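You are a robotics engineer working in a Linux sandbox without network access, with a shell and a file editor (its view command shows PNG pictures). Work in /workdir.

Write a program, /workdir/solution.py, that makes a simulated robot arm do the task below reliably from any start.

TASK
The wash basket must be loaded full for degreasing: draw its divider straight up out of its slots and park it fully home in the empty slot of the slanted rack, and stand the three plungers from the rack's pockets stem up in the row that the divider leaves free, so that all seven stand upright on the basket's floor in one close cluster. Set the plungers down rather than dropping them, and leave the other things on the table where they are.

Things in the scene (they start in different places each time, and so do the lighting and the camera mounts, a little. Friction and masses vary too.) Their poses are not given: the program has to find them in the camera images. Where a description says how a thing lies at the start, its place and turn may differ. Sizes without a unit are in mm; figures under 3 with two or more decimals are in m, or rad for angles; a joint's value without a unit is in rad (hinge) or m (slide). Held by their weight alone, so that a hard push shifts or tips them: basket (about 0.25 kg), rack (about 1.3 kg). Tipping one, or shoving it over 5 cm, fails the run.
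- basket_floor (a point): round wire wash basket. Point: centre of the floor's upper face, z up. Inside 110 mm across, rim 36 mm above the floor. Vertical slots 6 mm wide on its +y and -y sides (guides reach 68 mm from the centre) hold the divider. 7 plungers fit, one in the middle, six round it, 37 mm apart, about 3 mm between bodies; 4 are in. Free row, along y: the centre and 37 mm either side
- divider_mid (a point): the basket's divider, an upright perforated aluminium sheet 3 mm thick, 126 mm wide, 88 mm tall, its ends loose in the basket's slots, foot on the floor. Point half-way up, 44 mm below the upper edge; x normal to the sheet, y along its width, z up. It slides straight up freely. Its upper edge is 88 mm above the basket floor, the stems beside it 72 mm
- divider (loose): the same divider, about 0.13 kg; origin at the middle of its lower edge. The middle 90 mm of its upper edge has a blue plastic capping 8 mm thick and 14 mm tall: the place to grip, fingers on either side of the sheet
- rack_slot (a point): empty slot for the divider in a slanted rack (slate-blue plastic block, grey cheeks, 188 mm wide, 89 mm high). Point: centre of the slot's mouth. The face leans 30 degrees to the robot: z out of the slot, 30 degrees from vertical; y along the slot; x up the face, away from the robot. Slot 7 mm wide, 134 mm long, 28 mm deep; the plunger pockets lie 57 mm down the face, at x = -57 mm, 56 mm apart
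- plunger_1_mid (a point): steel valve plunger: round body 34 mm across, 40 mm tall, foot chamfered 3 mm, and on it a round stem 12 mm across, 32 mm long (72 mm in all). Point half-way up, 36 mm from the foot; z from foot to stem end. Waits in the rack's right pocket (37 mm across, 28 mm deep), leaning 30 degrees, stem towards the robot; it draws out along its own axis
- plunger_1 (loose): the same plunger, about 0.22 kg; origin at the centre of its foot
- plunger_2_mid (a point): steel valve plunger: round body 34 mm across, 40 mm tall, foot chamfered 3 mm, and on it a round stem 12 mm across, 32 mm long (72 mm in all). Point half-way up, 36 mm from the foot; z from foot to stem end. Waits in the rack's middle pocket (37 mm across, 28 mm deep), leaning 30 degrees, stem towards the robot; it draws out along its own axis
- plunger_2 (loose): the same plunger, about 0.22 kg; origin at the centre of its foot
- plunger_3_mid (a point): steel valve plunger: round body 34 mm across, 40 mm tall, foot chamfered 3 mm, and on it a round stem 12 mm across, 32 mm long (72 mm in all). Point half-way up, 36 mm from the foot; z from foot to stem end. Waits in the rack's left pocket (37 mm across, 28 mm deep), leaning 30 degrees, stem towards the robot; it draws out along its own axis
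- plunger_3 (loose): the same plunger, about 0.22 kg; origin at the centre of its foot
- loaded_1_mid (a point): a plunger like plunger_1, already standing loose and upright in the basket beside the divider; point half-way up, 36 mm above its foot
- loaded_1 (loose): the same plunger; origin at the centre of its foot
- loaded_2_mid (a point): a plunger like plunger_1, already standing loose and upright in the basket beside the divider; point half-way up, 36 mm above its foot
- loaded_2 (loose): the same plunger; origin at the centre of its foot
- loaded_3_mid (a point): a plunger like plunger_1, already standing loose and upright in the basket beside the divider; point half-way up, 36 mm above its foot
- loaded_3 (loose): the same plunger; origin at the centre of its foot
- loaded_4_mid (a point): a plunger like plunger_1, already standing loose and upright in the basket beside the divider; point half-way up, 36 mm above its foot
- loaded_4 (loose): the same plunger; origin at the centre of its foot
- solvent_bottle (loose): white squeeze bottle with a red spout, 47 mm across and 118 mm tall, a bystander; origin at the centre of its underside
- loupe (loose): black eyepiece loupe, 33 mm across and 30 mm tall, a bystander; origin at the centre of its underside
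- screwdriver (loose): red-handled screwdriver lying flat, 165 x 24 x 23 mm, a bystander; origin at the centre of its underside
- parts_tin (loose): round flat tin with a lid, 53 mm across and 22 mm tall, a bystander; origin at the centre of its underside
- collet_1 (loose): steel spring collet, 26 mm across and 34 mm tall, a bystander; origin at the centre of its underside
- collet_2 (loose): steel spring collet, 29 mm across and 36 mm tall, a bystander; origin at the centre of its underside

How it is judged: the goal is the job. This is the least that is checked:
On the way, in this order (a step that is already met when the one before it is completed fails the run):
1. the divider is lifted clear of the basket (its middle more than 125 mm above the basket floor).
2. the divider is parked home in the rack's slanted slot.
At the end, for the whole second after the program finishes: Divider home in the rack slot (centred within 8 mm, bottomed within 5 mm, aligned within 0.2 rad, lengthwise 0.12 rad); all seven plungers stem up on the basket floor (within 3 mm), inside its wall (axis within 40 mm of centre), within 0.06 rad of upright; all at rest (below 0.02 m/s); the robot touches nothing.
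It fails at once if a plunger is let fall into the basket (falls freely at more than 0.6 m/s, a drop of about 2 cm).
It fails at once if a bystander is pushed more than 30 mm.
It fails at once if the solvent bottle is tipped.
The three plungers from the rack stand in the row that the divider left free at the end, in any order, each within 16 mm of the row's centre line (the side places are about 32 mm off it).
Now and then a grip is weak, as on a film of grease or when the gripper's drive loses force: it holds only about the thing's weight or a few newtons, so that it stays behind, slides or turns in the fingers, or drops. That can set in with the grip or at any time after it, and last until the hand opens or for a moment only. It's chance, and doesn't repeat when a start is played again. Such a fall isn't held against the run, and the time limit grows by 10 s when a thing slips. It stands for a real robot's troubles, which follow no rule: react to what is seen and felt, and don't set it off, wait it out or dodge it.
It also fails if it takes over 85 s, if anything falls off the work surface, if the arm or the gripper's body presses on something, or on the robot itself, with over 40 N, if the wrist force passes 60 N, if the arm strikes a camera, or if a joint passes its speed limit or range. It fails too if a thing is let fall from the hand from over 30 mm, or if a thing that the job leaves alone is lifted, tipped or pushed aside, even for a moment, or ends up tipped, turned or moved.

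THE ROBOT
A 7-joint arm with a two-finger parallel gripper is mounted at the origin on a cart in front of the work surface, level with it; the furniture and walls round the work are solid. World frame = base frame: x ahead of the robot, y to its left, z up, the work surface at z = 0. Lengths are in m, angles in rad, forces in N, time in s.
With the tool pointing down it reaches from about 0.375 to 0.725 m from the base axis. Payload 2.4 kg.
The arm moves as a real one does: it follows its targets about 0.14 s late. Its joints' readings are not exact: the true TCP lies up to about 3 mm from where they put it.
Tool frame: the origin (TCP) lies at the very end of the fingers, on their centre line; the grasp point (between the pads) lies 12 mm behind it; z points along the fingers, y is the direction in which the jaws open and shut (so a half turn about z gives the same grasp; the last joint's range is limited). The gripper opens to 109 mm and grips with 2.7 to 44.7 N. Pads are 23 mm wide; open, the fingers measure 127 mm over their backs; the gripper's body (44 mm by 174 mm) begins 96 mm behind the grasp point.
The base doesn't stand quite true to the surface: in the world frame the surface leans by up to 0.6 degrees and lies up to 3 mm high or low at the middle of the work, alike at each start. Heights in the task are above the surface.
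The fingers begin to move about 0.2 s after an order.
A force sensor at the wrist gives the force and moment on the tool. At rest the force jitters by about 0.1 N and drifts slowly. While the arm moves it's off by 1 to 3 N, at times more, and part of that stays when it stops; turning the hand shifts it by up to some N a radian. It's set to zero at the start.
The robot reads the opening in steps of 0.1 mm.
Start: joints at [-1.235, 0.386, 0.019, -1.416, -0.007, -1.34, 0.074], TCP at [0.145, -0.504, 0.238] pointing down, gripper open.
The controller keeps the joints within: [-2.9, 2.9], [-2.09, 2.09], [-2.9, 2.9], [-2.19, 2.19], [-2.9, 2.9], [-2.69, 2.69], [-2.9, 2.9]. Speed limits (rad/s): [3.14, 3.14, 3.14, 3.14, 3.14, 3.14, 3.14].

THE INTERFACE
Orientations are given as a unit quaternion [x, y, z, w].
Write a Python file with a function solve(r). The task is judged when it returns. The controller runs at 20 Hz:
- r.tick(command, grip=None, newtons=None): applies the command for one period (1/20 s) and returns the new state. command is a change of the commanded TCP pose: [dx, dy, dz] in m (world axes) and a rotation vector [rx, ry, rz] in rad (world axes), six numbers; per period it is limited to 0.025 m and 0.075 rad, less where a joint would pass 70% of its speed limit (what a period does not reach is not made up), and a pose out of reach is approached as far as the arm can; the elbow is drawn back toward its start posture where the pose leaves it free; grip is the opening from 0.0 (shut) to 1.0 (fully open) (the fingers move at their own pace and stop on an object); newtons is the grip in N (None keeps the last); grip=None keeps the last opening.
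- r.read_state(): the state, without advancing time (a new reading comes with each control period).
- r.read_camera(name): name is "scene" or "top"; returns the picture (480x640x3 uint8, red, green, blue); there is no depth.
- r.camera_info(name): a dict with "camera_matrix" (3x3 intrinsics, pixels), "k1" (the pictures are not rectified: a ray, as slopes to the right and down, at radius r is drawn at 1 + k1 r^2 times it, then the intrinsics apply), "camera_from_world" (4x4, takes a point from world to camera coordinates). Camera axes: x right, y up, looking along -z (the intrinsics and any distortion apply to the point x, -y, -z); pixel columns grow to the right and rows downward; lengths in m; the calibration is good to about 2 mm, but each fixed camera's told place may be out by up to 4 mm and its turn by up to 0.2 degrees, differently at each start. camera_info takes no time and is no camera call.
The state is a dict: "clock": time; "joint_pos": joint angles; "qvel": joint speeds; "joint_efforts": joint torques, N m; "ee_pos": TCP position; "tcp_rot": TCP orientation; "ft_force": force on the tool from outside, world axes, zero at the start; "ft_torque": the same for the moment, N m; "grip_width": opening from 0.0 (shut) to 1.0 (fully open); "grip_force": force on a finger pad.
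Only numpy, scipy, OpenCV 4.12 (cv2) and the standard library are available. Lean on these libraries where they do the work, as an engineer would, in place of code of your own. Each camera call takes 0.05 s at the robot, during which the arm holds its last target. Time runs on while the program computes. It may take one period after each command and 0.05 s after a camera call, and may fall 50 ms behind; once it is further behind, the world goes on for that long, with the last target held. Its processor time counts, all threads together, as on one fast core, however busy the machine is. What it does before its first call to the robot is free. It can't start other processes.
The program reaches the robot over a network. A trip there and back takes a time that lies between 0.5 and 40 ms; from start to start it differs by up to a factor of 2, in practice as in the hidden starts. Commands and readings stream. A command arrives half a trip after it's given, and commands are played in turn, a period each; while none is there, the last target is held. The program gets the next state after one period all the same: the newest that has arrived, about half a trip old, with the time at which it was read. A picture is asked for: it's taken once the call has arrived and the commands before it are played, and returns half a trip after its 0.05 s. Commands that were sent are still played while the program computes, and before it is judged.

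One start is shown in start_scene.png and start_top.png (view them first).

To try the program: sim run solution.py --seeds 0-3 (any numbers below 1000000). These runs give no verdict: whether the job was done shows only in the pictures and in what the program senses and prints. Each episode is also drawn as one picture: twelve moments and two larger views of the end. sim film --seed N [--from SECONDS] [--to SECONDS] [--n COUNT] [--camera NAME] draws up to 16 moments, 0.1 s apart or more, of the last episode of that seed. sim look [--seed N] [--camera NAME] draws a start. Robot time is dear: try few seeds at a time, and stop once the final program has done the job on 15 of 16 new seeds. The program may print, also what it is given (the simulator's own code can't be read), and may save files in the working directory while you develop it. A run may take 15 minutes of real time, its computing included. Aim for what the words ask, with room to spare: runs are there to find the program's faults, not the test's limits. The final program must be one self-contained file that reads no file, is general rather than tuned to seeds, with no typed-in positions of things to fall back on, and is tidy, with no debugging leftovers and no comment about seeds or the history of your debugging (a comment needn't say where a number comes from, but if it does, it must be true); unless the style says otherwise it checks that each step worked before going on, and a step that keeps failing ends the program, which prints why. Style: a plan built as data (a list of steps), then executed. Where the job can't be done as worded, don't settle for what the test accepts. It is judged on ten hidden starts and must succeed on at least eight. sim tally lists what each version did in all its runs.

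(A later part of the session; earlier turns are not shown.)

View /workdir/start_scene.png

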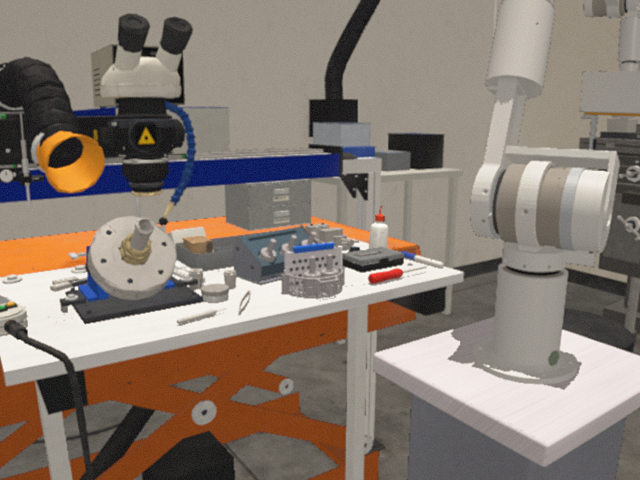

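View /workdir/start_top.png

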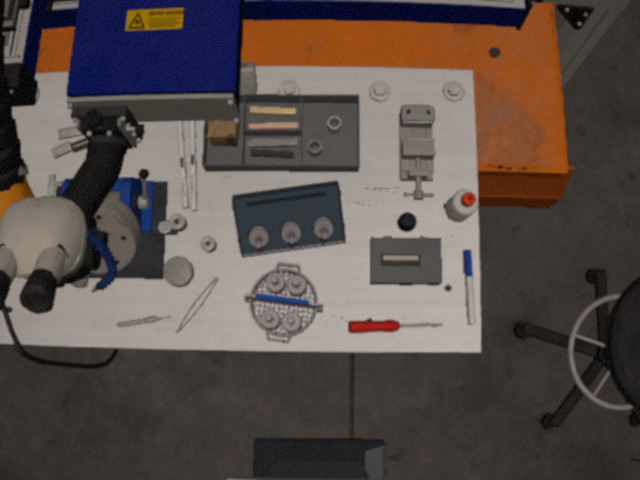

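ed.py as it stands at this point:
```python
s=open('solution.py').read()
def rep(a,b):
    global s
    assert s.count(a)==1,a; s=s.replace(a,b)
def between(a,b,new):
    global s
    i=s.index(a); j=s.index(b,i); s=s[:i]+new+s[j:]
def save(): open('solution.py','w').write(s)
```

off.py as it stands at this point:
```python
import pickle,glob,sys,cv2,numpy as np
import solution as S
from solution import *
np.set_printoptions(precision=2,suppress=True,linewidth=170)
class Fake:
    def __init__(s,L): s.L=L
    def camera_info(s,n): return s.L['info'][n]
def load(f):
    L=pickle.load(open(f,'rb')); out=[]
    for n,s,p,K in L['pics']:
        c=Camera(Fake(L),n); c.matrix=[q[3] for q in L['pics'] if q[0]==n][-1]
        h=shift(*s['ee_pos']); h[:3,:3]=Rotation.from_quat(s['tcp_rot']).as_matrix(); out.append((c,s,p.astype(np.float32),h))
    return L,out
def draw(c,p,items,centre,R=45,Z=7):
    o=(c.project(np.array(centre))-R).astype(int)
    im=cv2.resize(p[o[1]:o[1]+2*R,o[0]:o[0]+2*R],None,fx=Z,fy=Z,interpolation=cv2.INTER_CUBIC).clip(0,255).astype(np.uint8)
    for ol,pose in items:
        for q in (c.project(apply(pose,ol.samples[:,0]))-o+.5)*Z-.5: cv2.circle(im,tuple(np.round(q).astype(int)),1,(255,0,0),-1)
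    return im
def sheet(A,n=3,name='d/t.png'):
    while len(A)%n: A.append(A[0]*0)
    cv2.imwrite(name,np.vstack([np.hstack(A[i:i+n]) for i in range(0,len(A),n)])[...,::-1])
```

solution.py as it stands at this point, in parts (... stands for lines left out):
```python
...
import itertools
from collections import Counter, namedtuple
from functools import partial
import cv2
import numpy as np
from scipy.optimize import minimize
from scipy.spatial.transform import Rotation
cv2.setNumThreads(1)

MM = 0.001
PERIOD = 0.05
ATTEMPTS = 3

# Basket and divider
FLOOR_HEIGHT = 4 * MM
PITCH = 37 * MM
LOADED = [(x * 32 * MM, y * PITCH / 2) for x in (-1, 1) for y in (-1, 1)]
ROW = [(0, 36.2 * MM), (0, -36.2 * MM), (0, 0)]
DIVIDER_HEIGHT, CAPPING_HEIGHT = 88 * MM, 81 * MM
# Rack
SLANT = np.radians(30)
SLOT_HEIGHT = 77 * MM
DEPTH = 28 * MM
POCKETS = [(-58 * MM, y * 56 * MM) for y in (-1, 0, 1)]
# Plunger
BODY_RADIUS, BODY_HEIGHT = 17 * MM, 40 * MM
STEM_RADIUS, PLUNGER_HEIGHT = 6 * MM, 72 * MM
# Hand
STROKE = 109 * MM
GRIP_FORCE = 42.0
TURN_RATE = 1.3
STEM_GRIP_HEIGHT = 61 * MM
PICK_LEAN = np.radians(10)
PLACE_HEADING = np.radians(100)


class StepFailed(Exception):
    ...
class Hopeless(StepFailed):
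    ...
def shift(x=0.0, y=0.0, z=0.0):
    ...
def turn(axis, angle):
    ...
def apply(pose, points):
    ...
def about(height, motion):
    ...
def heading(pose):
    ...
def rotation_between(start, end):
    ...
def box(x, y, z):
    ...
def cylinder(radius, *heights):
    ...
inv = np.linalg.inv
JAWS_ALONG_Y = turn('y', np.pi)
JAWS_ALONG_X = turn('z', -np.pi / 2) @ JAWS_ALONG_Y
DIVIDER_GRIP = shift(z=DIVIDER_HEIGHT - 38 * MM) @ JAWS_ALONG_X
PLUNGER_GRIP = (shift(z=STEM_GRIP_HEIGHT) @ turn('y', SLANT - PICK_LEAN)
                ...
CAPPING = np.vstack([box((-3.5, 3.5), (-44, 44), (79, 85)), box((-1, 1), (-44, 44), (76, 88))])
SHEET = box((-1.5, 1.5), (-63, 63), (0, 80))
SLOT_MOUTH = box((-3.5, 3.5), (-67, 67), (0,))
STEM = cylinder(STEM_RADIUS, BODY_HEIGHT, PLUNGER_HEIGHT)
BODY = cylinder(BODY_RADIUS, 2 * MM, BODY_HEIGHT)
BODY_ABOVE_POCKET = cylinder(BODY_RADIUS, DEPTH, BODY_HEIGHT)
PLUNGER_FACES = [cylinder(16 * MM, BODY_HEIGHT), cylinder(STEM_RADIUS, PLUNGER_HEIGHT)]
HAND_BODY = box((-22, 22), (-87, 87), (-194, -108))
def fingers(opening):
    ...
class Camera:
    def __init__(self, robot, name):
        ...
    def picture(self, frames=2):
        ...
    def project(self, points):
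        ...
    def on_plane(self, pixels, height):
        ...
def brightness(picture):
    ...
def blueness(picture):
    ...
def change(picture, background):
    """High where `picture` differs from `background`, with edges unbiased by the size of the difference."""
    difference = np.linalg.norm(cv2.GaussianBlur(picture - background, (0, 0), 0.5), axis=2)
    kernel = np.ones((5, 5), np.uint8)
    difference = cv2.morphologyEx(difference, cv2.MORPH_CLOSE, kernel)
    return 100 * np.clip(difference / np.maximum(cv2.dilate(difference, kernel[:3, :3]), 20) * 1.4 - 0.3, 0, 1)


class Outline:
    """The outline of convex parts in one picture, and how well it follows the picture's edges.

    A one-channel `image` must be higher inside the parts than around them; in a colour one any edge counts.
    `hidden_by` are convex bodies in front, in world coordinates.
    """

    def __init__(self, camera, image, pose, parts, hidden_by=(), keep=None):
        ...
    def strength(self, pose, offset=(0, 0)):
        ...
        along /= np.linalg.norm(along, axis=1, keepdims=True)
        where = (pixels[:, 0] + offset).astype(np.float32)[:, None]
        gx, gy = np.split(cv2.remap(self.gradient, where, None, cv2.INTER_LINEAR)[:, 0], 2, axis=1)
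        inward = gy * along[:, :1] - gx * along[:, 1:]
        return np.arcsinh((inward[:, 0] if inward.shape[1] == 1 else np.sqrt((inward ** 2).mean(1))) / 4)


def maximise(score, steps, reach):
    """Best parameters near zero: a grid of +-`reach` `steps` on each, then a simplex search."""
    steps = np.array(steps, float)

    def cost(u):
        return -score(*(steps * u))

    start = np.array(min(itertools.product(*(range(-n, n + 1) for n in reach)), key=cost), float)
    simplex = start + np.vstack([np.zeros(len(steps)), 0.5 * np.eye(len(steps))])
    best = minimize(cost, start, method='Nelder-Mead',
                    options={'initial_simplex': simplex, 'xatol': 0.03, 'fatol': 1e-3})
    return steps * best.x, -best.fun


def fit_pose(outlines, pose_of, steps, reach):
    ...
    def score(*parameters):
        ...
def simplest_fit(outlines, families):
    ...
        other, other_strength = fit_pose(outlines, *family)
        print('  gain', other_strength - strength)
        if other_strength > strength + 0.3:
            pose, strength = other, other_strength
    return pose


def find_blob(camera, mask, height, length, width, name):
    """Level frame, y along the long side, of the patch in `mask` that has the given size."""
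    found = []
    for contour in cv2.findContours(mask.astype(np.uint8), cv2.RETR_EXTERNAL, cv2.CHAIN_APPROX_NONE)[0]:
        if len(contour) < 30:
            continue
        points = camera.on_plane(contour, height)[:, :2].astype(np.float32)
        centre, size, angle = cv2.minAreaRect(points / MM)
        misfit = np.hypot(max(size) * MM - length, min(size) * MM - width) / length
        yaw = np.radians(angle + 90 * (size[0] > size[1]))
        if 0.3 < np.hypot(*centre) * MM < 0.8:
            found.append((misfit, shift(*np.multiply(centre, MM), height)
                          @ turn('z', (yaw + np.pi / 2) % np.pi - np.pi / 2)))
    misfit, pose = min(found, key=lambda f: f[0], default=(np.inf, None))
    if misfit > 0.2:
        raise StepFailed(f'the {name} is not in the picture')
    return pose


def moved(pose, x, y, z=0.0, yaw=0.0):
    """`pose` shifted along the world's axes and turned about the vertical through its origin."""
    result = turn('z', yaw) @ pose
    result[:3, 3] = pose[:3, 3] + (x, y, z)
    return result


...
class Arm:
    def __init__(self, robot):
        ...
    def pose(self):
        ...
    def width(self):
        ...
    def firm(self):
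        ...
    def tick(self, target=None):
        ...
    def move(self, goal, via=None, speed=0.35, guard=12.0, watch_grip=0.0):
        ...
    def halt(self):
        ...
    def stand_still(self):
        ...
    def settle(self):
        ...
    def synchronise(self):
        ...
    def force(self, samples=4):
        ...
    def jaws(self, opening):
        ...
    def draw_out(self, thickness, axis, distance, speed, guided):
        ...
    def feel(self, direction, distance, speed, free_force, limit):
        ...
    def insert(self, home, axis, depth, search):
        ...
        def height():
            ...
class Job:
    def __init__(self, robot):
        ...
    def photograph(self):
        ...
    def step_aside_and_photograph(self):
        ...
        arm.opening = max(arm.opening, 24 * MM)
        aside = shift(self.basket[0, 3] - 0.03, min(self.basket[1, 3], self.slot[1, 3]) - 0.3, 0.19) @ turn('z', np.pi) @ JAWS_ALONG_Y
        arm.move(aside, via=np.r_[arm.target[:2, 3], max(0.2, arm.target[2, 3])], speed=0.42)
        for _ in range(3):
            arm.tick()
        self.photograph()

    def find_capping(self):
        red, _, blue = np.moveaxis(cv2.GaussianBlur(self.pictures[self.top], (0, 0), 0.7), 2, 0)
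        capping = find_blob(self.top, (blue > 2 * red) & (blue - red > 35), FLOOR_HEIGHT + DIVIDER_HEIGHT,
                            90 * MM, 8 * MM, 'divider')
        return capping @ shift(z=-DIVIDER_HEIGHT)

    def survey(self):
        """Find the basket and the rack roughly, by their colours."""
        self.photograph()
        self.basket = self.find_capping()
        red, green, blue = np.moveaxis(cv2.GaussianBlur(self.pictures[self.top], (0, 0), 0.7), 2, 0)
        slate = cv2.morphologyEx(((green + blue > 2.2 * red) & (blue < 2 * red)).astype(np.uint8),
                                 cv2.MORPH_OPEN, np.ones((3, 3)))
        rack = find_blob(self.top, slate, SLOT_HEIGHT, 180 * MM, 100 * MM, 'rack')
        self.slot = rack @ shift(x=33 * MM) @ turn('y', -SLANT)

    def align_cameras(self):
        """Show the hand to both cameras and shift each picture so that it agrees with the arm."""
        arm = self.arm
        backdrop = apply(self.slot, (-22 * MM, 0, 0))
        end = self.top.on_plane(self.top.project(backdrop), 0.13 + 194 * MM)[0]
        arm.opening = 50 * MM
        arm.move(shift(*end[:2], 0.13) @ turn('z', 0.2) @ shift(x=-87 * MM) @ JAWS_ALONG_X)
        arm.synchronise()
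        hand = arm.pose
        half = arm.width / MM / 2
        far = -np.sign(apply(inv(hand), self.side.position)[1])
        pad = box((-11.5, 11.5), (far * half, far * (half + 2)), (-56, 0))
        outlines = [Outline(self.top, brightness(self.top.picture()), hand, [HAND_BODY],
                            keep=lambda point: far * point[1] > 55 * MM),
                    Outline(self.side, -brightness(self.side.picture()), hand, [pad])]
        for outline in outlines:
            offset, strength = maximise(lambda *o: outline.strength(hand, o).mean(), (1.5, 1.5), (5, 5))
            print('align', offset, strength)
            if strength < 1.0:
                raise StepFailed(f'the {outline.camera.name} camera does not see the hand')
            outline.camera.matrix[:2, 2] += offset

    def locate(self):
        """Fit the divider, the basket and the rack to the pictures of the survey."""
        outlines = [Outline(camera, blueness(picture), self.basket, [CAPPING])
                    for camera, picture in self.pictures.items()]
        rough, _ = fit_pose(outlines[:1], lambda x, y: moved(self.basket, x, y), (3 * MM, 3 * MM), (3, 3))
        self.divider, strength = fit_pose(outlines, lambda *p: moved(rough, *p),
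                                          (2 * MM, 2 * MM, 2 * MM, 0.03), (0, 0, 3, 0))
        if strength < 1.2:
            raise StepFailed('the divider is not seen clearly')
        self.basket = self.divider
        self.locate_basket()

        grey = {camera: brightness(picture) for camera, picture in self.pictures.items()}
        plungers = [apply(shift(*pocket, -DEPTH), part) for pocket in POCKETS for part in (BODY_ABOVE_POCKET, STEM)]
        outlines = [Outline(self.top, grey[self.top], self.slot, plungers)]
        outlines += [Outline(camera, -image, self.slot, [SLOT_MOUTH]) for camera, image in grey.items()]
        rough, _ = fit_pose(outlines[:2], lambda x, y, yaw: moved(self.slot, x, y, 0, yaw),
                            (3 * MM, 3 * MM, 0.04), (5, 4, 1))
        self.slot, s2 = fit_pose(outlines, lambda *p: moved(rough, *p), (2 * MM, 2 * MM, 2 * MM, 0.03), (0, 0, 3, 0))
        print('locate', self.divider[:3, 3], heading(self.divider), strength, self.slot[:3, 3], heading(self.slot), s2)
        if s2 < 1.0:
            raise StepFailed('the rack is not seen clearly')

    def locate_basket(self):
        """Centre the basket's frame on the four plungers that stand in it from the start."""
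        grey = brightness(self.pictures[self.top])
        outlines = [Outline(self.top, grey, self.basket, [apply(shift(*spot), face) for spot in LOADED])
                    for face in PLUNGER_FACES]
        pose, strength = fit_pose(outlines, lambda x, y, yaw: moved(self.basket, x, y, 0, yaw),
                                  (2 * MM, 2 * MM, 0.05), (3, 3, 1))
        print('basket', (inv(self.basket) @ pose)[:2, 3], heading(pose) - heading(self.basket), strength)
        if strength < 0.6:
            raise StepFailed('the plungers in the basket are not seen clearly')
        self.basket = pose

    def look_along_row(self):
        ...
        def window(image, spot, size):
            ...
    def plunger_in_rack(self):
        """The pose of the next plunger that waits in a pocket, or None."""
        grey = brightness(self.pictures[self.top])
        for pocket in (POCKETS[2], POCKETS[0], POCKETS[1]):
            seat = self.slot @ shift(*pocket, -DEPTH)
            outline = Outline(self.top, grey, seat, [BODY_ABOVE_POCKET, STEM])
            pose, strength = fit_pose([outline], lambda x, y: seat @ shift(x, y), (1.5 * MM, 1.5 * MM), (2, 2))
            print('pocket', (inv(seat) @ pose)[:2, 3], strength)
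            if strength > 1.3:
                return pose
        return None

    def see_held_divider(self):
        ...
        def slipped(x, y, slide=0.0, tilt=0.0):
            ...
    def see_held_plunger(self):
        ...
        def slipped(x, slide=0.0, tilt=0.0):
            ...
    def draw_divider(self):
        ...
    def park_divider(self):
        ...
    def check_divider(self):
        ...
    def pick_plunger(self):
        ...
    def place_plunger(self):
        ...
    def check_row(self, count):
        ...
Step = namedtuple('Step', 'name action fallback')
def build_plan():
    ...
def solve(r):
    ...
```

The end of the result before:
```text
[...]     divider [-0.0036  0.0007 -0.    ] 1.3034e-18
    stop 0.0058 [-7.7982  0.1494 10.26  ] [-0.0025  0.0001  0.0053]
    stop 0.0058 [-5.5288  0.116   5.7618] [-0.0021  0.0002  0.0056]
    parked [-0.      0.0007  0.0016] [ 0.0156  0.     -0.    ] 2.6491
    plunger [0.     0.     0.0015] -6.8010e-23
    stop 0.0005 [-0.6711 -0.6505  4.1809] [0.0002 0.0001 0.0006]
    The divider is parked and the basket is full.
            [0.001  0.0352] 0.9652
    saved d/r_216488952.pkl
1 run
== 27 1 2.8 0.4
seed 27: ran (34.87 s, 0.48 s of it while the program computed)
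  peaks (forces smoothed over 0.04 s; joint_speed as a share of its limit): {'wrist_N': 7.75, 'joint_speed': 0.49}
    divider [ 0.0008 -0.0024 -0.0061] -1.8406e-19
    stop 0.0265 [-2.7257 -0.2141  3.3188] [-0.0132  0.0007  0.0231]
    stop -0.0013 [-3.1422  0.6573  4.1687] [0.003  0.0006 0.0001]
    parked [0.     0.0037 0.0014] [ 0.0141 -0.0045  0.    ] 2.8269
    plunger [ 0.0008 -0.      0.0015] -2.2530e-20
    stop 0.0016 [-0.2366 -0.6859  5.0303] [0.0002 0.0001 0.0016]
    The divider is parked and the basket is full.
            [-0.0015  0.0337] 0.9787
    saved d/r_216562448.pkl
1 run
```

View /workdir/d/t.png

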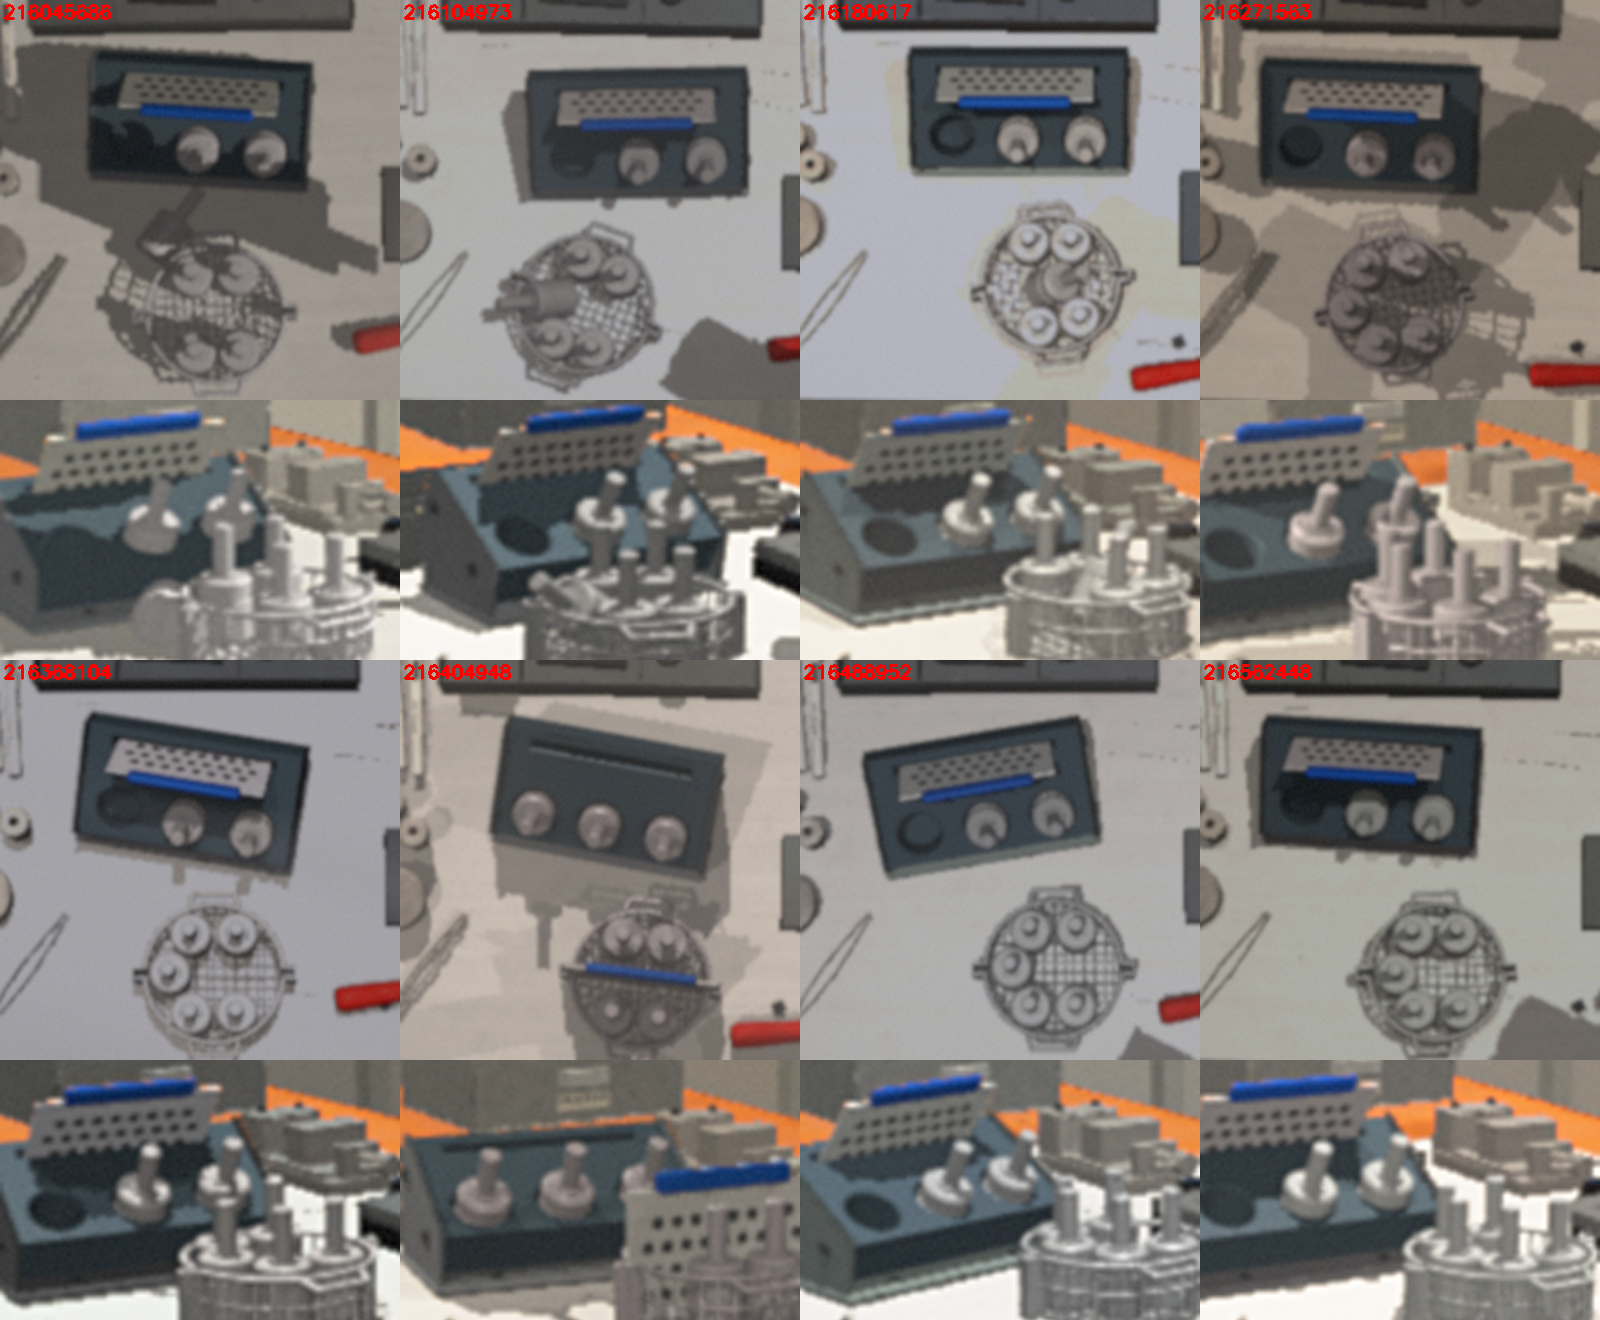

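```bash
cd /workdir; python3 - <<'E'
from ed import *
between("def find_blob(","def moved(",'''def find_blob(camera, masks, height, length, width, name):
    """Level frame, y along the long side, of the patch in any of `masks` that best has the given size."""
    found = []
    for mask in masks:
        mask = cv2.morphologyEx(mask.astype(np.uint8), cv2.MORPH_OPEN, np.ones((2, 2)), anchor=(0, 0))
        for contour in cv2.findContours(mask, cv2.RETR_EXTERNAL, cv2.CHAIN_APPROX_NONE)[0]:
            if len(contour) < 60:
                continue
            points = (camera.on_plane(contour, height)[:, :2] / MM).astype(np.float32)
            centre, size, angle = cv2.minAreaRect(points)
            misfit = np.hypot(max(size) * MM - length, min(size) * MM - width) / length
            misfit += 0.2 * (1 - cv2.contourArea(points) / max(size[0] * size[1], 1))
            yaw = np.radians(angle + 90 * (size[0] > size[1]))
            if REACH[0] < np.hypot(*centre) * MM < REACH[1]:
                found.append((misfit, shift(*np.multiply(centre, MM), height)
                              @ turn('z', (yaw + np.pi / 2) % np.pi - np.pi / 2)))
    misfit, pose = min(found, key=lambda f: f[0], default=(np.inf, None))
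    print('blob', name, misfit)
    if misfit > 0.25:
        raise StepFailed(f'the {name} is not in the picture')
    return pose


''')
rep("cv2.MORPH_OPEN, np.ones((2, 2)), anchor=(0, 0))","cv2.MORPH_OPEN, np.ones((3, 3)))")
rep("STROKE = 109 * MM\n","REACH = (0.375, 0.725)\nSTROKE = 109 * MM\n")
between("    def find_capping","    def align_cameras",'''    def survey(self):
        """Find the basket and the rack roughly, as patches of the right size that are bluer than their surroundings."""
        self.photograph()
        red, green, blue = np.moveaxis(cv2.GaussianBlur(self.pictures[self.top], (0, 0), 0.8) + 5, 2, 0)
        capping = find_blob(self.top, [blue > ratio * red for ratio in (1.4, 1.7, 2.1)],
                            FLOOR_HEIGHT + DIVIDER_HEIGHT, 90 * MM, 9 * MM, 'divider')
        self.basket = capping @ shift(z=-DIVIDER_HEIGHT)
        rack = find_blob(self.top, [green + blue > ratio * red for ratio in np.arange(1.9, 2.7, 0.06)],
                         FLOOR_HEIGHT + SLOT_HEIGHT, 180 * MM, 100 * MM, 'rack')
        self.slot = rack @ shift(x=33 * MM) @ turn('y', -SLANT)

''')
rep("SLOT_HEIGHT = 77 * MM","SLOT_HEIGHT = 75.5 * MM     # of the slot's mouth, above the basket's floor")
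rep("FLOOR_HEIGHT = 4 * MM","FLOOR_HEIGHT = 3 * MM")
save()
E
cat > t6.py <<'E'
from off import *
import solution as S, time
S.print=lambda *a:print(*[round(float(x),3) if isinstance(x,(float,np.floating)) else x for x in a],end=' ')
class J(Job):
    def __init__(s): pass
    def photograph(s): pass
A=[]
for f in sorted(glob.glob('d/old/r_*')+glob.glob('d/r_*')):
    L,P=load(f); j=J(); j.top,j.side=P[0][0],P[1][0]; j.pictures={j.top:P[0][2],j.side:P[1][2]}
    t=time.process_time(); j.survey(); t=time.process_time()-t
    g=brightness(P[0][2]); slot=j.slot.copy(); slot[2,3]=.077
    pl=[apply(shift(*pocket,-DEPTH),part) for pocket in POCKETS for part in (BODY_ABOVE_POCKET, STEM)]
    o=[Outline(j.top,g,slot,pl),Outline(j.top,-g,slot,[SLOT_MOUTH])]
    a,s1=fit_pose(o[:1],lambda x,y,w:moved(slot,x,y,0,w),(.003,.003,.04),(5,4,1))
    b,s2=fit_pose(o[1:],lambda x,y,w:moved(a,x,y,0,w),(.001,.001,.01),(2,2,1))
    print(f[-13:-4],'%.2f'%t,(inv(slot)@a)[:2,3]*1e3,'%.3f'%(heading(a)-heading(slot)),'%.2f'%s1,'| slot-pl',(inv(a)@b)[:2,3]*1e3,'%.3f %.2f'%(heading(b)-heading(a),s2))
    if s2<1.3 or '216404948' in f: A.append(draw(j.top,P[0][2]*2,[(x,a) for x in o],apply(a,(-.03,0,0)),R=60,Z=5))
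sheet(A[-6:])
E
python3 t6.py
```

View /workdir/d/t.png

```text
blob divider 0.087 blob rack 0.036 215180008 0.02 [0.14 0.41] 0.002 2.18 | slot-pl [ 0.2  -0.16] -0.000 1.57
blob divider 0.089 blob rack 0.066 215233569 0.02 [-1.5   0.17] -0.001 2.29 | slot-pl [ 0.36 -0.64] -0.002 1.45
blob divider 0.095 blob rack 0.074 215233892 0.02 [-1.49 -0.2 ] -0.007 2.35 | slot-pl [0.06 0.27] -0.006 1.85
blob divider 0.074 blob rack 0.062 215240239 0.02 [-1.53  0.28] 0.004 2.37 | slot-pl [ 0.19 -0.19] -0.003 1.86
blob divider 0.086 blob rack 0.065 215302846 0.02 [-1.99  0.12] 0.001 2.47 | slot-pl [ 0.33 -0.08] -0.001 1.85
blob divider 0.067 blob rack 0.06 215311246 0.02 [-1.22  0.09] -0.003 2.14 | slot-pl [ 0.25 -0.1 ] 0.001 1.69
blob divider 0.114 blob rack 0.033 215637009 0.02 [-0.37 -0.41] 0.006 2.12 | slot-pl [-0.11 -0.22] -0.001 1.35
blob divider 0.059 blob rack 0.046 215700710 0.02 [1.1  0.65] -0.001 2.43 | slot-pl [0.62 0.16] 0.002 1.62
blob divider 0.086 blob rack 0.065 215701569 0.02 [-2.01  0.16] 0.002 2.47 | slot-pl [ 0.35 -0.17] -0.001 1.85
blob divider 0.101 blob rack 0.061 215717951 0.02 [-0.58  0.35] 0.010 2.47 | slot-pl [ 0.65 -0.22] -0.009 1.85
blob divider 0.068 blob rack 0.055 215760301 0.02 [-0.96  0.39] -0.002 2.47 | slot-pl [ 0.23 -0.25] -0.001 1.61
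blob divider 0.073 blob rack 0.034 215817162 0.02 [ 0.29 -0.68] 0.008 2.05 | slot-pl [0.14 0.24] -0.001 1.76
blob divider 0.096 blob rack 0.039 215840995 0.02 [0.95 0.09] -0.002 2.34 | slot-pl [0.13 0.1 ] 0.002 1.33
blob divider 0.067 blob rack 0.056 215914998 0.02 [0.05 0.17] 0.001 2.43 | slot-pl [ 0.21 -0.09] 0.001 1.58
blob divider 0.068 blob rack 0.048 216045686 0.02 [-0.76 -1.31] -0.004 2.28 | slot-pl [ 0.19 -0.31] 0.001 1.52
blob divider 0.094 blob rack 0.027 216104973 0.02 [-0.51  0.15] 0.006 2.03 | slot-pl [ 0.54 -0.34] 0.001 1.30
blob divider 0.075 blob rack 0.072 216180617 0.02 [-1.5   0.41] -0.006 2.53 | slot-pl [0.   0.83] 0.004 1.91
blob divider 0.072 blob rack 0.023 216271563 0.02 [-1.17  1.22] -0.006 2.18 | slot-pl [0.93 0.24] 0.004 1.72
blob divider 0.052 blob rack 0.058 216368104 0.02 [-2.24  0.07] -0.002 2.42 | slot-pl [0.56 0.2 ] -0.003 1.95
blob divider 0.096 blob rack 0.059 216404948 0.02 [-0.37  1.65] 0.001 2.18 | slot-pl [0.73 0.12] -0.000 1.68
blob divider 0.076 blob rack 0.036 216488952 0.02 [1.2  0.65] -0.006 2.05 | slot-pl [-0.12  0.37] 0.001 1.47
blob divider 0.084 blob rack 0.036 216562448 0.02 [0.03 0.5 ] 0.002 2.40 | slot-pl [ 0.53 -0.44] -0.005 1.69
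```

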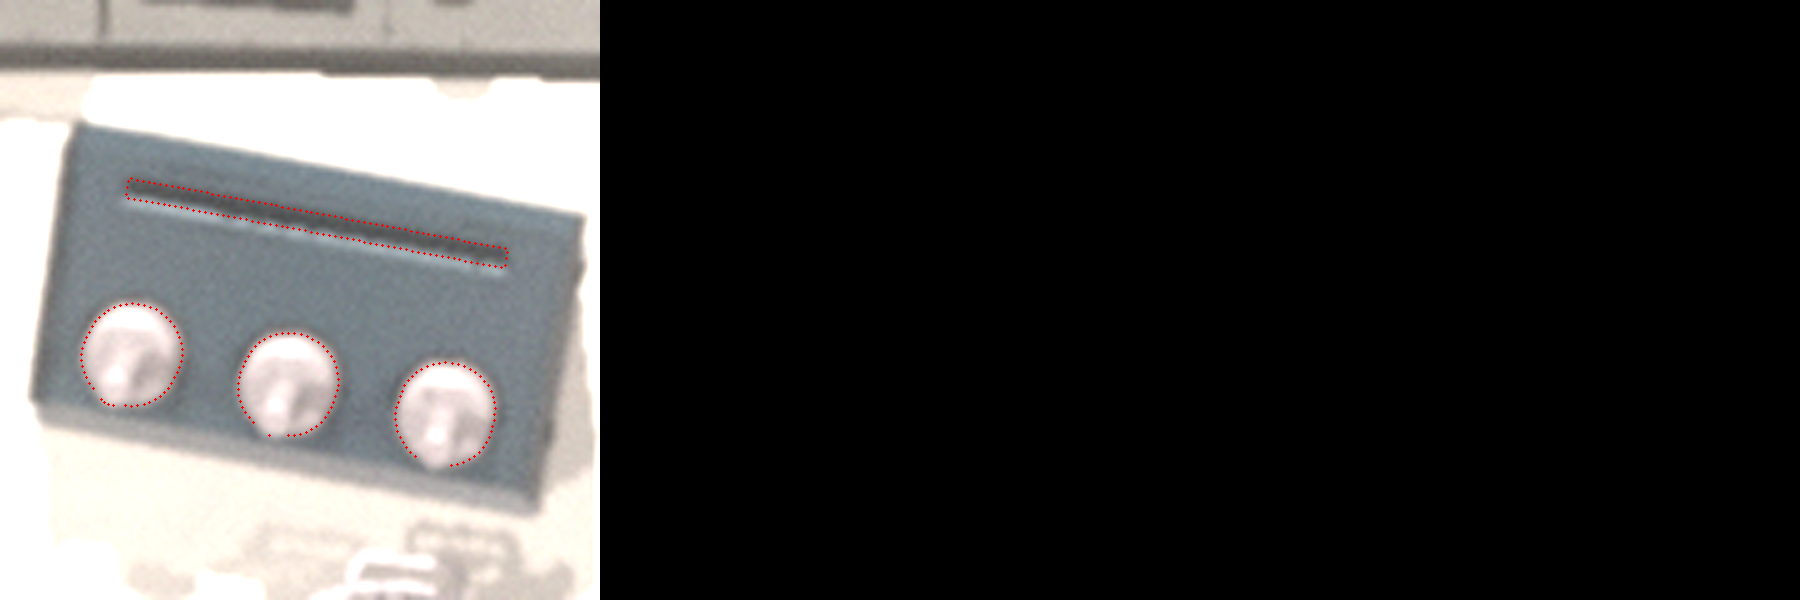

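```bash
cd /workdir; python3 - <<'E'
from ed import *
import ed,re
between("class Outline:","def maximise",'''class Edges:
    """The gradient of one camera's image, optionally only within `mask`.

    A one-channel image must be higher inside the thing sought than around it; in a colour one any edge counts.
    """

    def __init__(self, camera, image, mask=None):
        self.camera = camera
        self.gradient = np.dstack([cv2.Sobel(image, -1, *order, scale=1 / 8) for order in ((1, 0), (0, 1))])
        if mask is not None:
            self.gradient *= mask[..., None]


class Outline:
    """The outline of a thing's convex `parts` as seen near `pose`, and how well it follows the edges.

    `hidden_by` are convex bodies in front of it, in world coordinates; `keep` selects points of the outline.
    """

    def __init__(self, edges, pose, parts, hidden_by=(), keep=None):
        self.camera, self.gradient = edges.camera, edges.gradient
        shapes = [self.camera.project(points).astype(np.float32)
                  for points in [apply(pose, part) for part in parts] + list(hidden_by)]
        hulls = [cv2.convexHull(shape) for shape in shapes]
        samples = []
        for i, (part, shape) in enumerate(zip(parts, shapes)):
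            ring = cv2.convexHull(shape, returnPoints=False).ravel()
            ring = np.r_[ring, ring[0]]
            way = np.r_[0, np.cumsum(np.linalg.norm(np.diff(shape[ring], axis=0), axis=1))]
            steps = np.arange(0.6, way[-1] - 0.1, 1.2)[:, None] + (0, 0.02)
            pairs = np.dstack([np.interp(steps, way, values) for values in part[ring].T])
            for pair, pixel in zip(pairs, self.camera.project(apply(pose, pairs[:, 0]))):
                covered = any(cv2.pointPolygonTest(hull, tuple(pixel), True) > -0.5
                              for j, hull in enumerate(hulls) if j != i)
                if not covered and (keep is None or keep(pair[0])):
                    samples.append(pair)
        self.samples = np.reshape(samples, (-1, 2, 3))

    def strength(self, pose, offsets=((0, 0),)):
        """Edge strength at each point of the outline (rows), for each shift of it in pixels (columns)."""
        pixels = self.camera.project(apply(pose, self.samples))
        along = pixels[:, 1:] - pixels[:, :1]
        along = (along / np.linalg.norm(along, axis=2, keepdims=True)).astype(np.float32)
        where = (pixels[:, :1] + offsets).astype(np.float32)
        gx, gy = np.split(cv2.remap(self.gradient, where, None, cv2.INTER_LINEAR), 2, axis=2)
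        inward = gy * along[..., :1] - gx * along[..., 1:]
        return np.arcsinh((inward[..., 0] if inward.shape[2] == 1 else np.sqrt((inward ** 2).mean(2))) / 4)


''')
between("        grey = {camera: brightness(picture)","    def locate_basket",'''        grey = brightness(self.pictures[self.top])
        rough = moved(self.slot, 0, 0, self.basket[2, 3] + SLOT_HEIGHT - self.slot[2, 3])
        plungers = [apply(shift(*pocket, -DEPTH), part) for pocket in POCKETS for part in (BODY_ABOVE_POCKET, STEM)]
        outlines = [Outline(self.top, grey, rough, plungers), Outline(self.top, -grey, rough, [SLOT_MOUTH])]
        self.slot, s2 = fit_pose(outlines, lambda x, y, yaw: moved(rough, x, y, 0, yaw),
                                 (2.5 * MM, 2.5 * MM, 0.03), (5, 5, 1))
        print('locate', self.divider[:3, 3], heading(self.divider), strength, self.slot[:3, 3], heading(self.slot), s2)
        if s2 < 1.0:
            raise StepFailed('the rack is not seen clearly')

''')
rep("outline.strength(hand, o)","outline.strength(hand, [o])")
t=ed.s
t=re.sub(r"Outline\((self\.top|self\.side|camera), (-?brightness\(self\.\w+\.picture\(\)\)|-?\w+\(\w+\)|-?\w+), ",r"Outline(Edges(\1, \2), ",t)
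ed.s=t
save()
E
grep -n "Outline(" solution.py
cat > t7.py <<'E'
from off import *
import solution as S, time
def resting(tilt,bearing):
    return shift(z=.003+BODY_HEIGHT/2*np.cos(tilt)+BODY_RADIUS*np.sin(tilt))@turn('z',bearing)@turn('y',tilt)@shift(z=-BODY_HEIGHT/2)
def changed(a,b):
    m=(np.linalg.norm(cv2.GaussianBlur(a-b,(0,0),.8),axis=2)>6).astype(np.uint8)
    return cv2.morphologyEx(cv2.morphologyEx(m,cv2.MORPH_CLOSE,np.ones((2,2))),cv2.MORPH_OPEN,np.ones((4,4)))
A=[]
for f in sys.argv[1:]:
    L,P=load(f); idx=[i for i,q in enumerate(P) if q[0].name=='top' and q[3][1,3]<-.15 and i>1]; i0,i1=idx[0],idx[1]
    top,side=P[i0][0],P[i0+1][0]; t=time.process_time()
    class J(Job):
        def __init__(s): pass
        def photograph(s): pass
    j=J(); j.top,j.side=top,side; j.pictures={top:P[0][2],side:P[1][2]}; j.survey(); j.locate()
    m=changed(P[i1][2],P[i0][2]); ms=changed(P[i1+1][2],P[i0+1][2])
    cv2.fillConvexPoly(m,cv2.convexHull(top.project(apply(j.slot,box((-82,20),(-94,94),(0,12)))).astype(np.int32)),0)
    px=np.argwhere(m[::2,::2])[:,::-1]*2.; w=top.on_plane(px,.025); k=np.linalg.norm(w[:,:2]-j.basket[:2,3],axis=1)<.17; px,w=px[k],w[k]
    K=np.ones((3,3),np.uint8)
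    E=Edges(top,P[i1][2],cv2.dilate(m,K)); ES=Edges(side,P[i1+1][2],cv2.dilate(ms,K)); c=np.median(w,0); res=[]
    for tilt in np.radians([0,18,36,54,72,90]):
      for b in np.linspace(0,2*np.pi,1+int(26*np.sin(tilt)),endpoint=False):
        p=shift(*c[:2])@resting(tilt,b); o=Outline(E,p,[BODY,STEM]); mid=apply(p,(0,0,.02))
        sc=o.strength(p,px-top.project(mid)).mean(0); k=sc.argmax(); res.append((sc[k],tilt,b,top.on_plane(px[k],mid[2])[0]))
    res.sort(key=lambda r:-r[0]); out=[]
    for sc,tilt,b,w in res[:8]:
        p=shift(*w[:2])@resting(tilt,b); o=[Outline(E,p,[BODY,STEM]),Outline(ES,p,[BODY,STEM])]
        q,st=fit_pose(o,lambda x,y,z,u,v:moved(p,x,y,z)@about(.02,turn('x',u)@turn('y',v)),(.002,.002,.003,.12,.12),(0,0,1,0,1))
        print('%.2f'%sc,np.degrees([tilt,b]),w*1e3,'->%.2f'%st,apply(q,(0,0,.02))*1e3,np.degrees([np.arccos(q[2,2]),np.arctan2(q[1,2],q[0,2])]),[round(float(x.strength(q).mean()),2) for x in o]); out.append((st,q,o))
    st,q,o=max(out,key=lambda r:r[0]); print(len(px),time.process_time()-t)
    A+=[draw(top,P[i1][2]*1.4,[(o[0],q)],q[:3,3]),draw(top,np.dstack([m*200.]*3),[(o[0],q)],q[:3,3]),draw(side,P[i1+1][2]*(.7+.5*ms[...,None]),[(o[1],q)],q[:3,3])]
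sheet(A)
E
python3 t7.py d/r_216045686.pkl d/r_216104973.pkl d/r_216180617.pkl | grep -v -E "blob|locate|basket"
```

View /workdir/d/t.png

```text
512:        outlines = [Outline(Edges(self.top, brightness(self.top.picture())), hand, [HAND_BODY],
514:                    Outline(Edges(self.side, -brightness(self.side.picture())), hand, [pad])]
524:        outlines = [Outline(Edges(camera, blueness(picture)), self.basket, [CAPPING])
537:        outlines = [Outline(Edges(self.top, grey), rough, plungers), Outline(Edges(self.top, -grey), rough, [SLOT_MOUTH])]
547:        outlines = [Outline(Edges(self.top, grey), self.basket, [apply(shift(*spot), face) for spot in LOADED])
583:            outline = Outline(Edges(self.top, grey), seat, [BODY_ABOVE_POCKET, STEM])
595:        outlines = [Outline(Edges(self.side, blueness(side)), expected, [CAPPING], in_front),
596:                    Outline(Edges(self.side, side), expected, [SHEET], keep=lambda point: point[2] < 70 * MM),
597:                    Outline(Edges(self.top, brightness(top)), expected, [SHEET], [apply(hand, HAND_BODY)],
614:        outlines = [Outline(Edges(self.side, image), expected, [BODY], keep=lambda point: point[2] < 37 * MM)]
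654:            outlines = [Outline(Edges(camera, blueness(picture)), seat, [CAPPING]) for camera, picture in self.pictures.items()]
1.08 [ 18. 280.] [516.44  88.78  27.27] ->0.66 [516.33  89.54  28.76] [  9.55 -96.8 ] [1.15, 0.33]
1.06 [0. 0.] [489.09 -69.77  23.  ] ->0.70 [490.79 -69.53  16.73] [ 2.95 58.47] [1.15, 0.38]
1.03 [ 18. 200.] [502.73 -73.44  27.27] ->0.57 [498.4  -72.43  28.51] [   6.79 -171.29] [1.29, 0.0]
1.02 [18. 80.] [502.8  -69.91  27.27] ->0.75 [499.71 -67.95  11.54] [44.76 95.48] [1.4, 0.25]
0.98 [ 18. 240.] [502.8  -69.91  27.27] ->0.56 [502.1  -70.16  16.59] [  20.76 -144.6 ] [1.08, 0.19]
0.97 [ 18. 160.] [516.44  88.78  27.27] ->0.66 [516.48  89.4   31.07] [ 16.76 165.24] [1.06, 0.35]
0.94 [ 18. 120.] [516.44  88.78  27.27] ->0.69 [518.56  93.2   29.56] [ 13.46 161.82] [1.09, 0.41]
0.93 [18.  0.] [506.29 -73.54  27.27] ->0.44 [505.77 -73.63  25.35] [19.91 17.02] [0.97, 0.0]
288 0.5469026090000001
1.47 [ 18. 160.] [463.84  92.29  27.27] ->1.32 [464.2   92.25  31.12] [ 17.31 160.3 ] [1.5, 1.17]
1.43 [ 18. 200.] [463.75  95.84  27.27] ->1.30 [463.48  96.58  30.92] [  11.67 -152.56] [1.39, 1.24]
1.40 [0. 0.] [460.61  96.07  23.  ] ->1.28 [462.21  95.94  28.15] [   1.11 -153.3 ] [1.48, 1.15]
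1.39 [ 18. 320.] [463.75  95.84  27.27] ->1.32 [464.24  94.87  27.51] [ 12.87 -34.3 ] [1.47, 1.21]
1.31 [ 18. 120.] [460.09  99.28  27.27] ->1.18 [459.95  99.34  30.34] [ 12.54 104.47] [1.38, 1.02]
1.31 [ 18. 240.] [460.09  99.28  27.27] ->1.21 [460.68  98.53  27.59] [  18.99 -111.37] [1.4, 1.07]
1.30 [ 18. 280.] [463.84  92.29  27.27] ->1.25 [463.59  93.17  26.15] [ 15.58 -59.43] [1.45, 1.12]
1.29 [18.  0.] [463.75  95.84  27.27] ->1.29 [463.57  95.49  29.38] [  7.38 -31.82] [1.43, 1.2]
677 0.6848700650000001
1.96 [0. 0.] [506.64  37.03  23.  ] ->1.52 [505.67  35.92  22.  ] [   2.67 -161.73] [2.01, 1.17]
1.83 [ 18. 240.] [506.04  40.43  27.27] ->1.30 [506.33  40.46  23.69] [  19.1  -119.75] [1.88, 0.88]
1.78 [ 18. 160.] [480.8   57.81  27.27] ->1.43 [481.43  57.89  26.3 ] [ 14.28 169.74] [1.87, 1.08]
1.78 [ 18. 120.] [442.39  -9.98  27.27] ->1.53 [443.42 -11.2   25.94] [ 18.51 112.63] [1.88, 1.24]
1.77 [54.   65.45] [441.75  39.45  28.51] ->1.55 [441.58  40.62  25.3 ] [53.76 64.31] [1.72, 1.36]
1.77 [ 18. 200.] [442.36  -6.45  27.27] ->1.46 [442.06  -7.29  26.07] [  10.34 -161.73] [1.98, 1.07]
1.76 [36.  0.] [473.46  57.6   29.17] ->1.35 [473.66  56.81  26.87] [33.54 -0.1 ] [1.78, 0.92]
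1.76 [36.  67.5] [441.7   39.42  29.17] ->1.59 [441.7   39.39  22.94] [51.43 63.49] [1.81, 1.38]
1396 0.978161069
```

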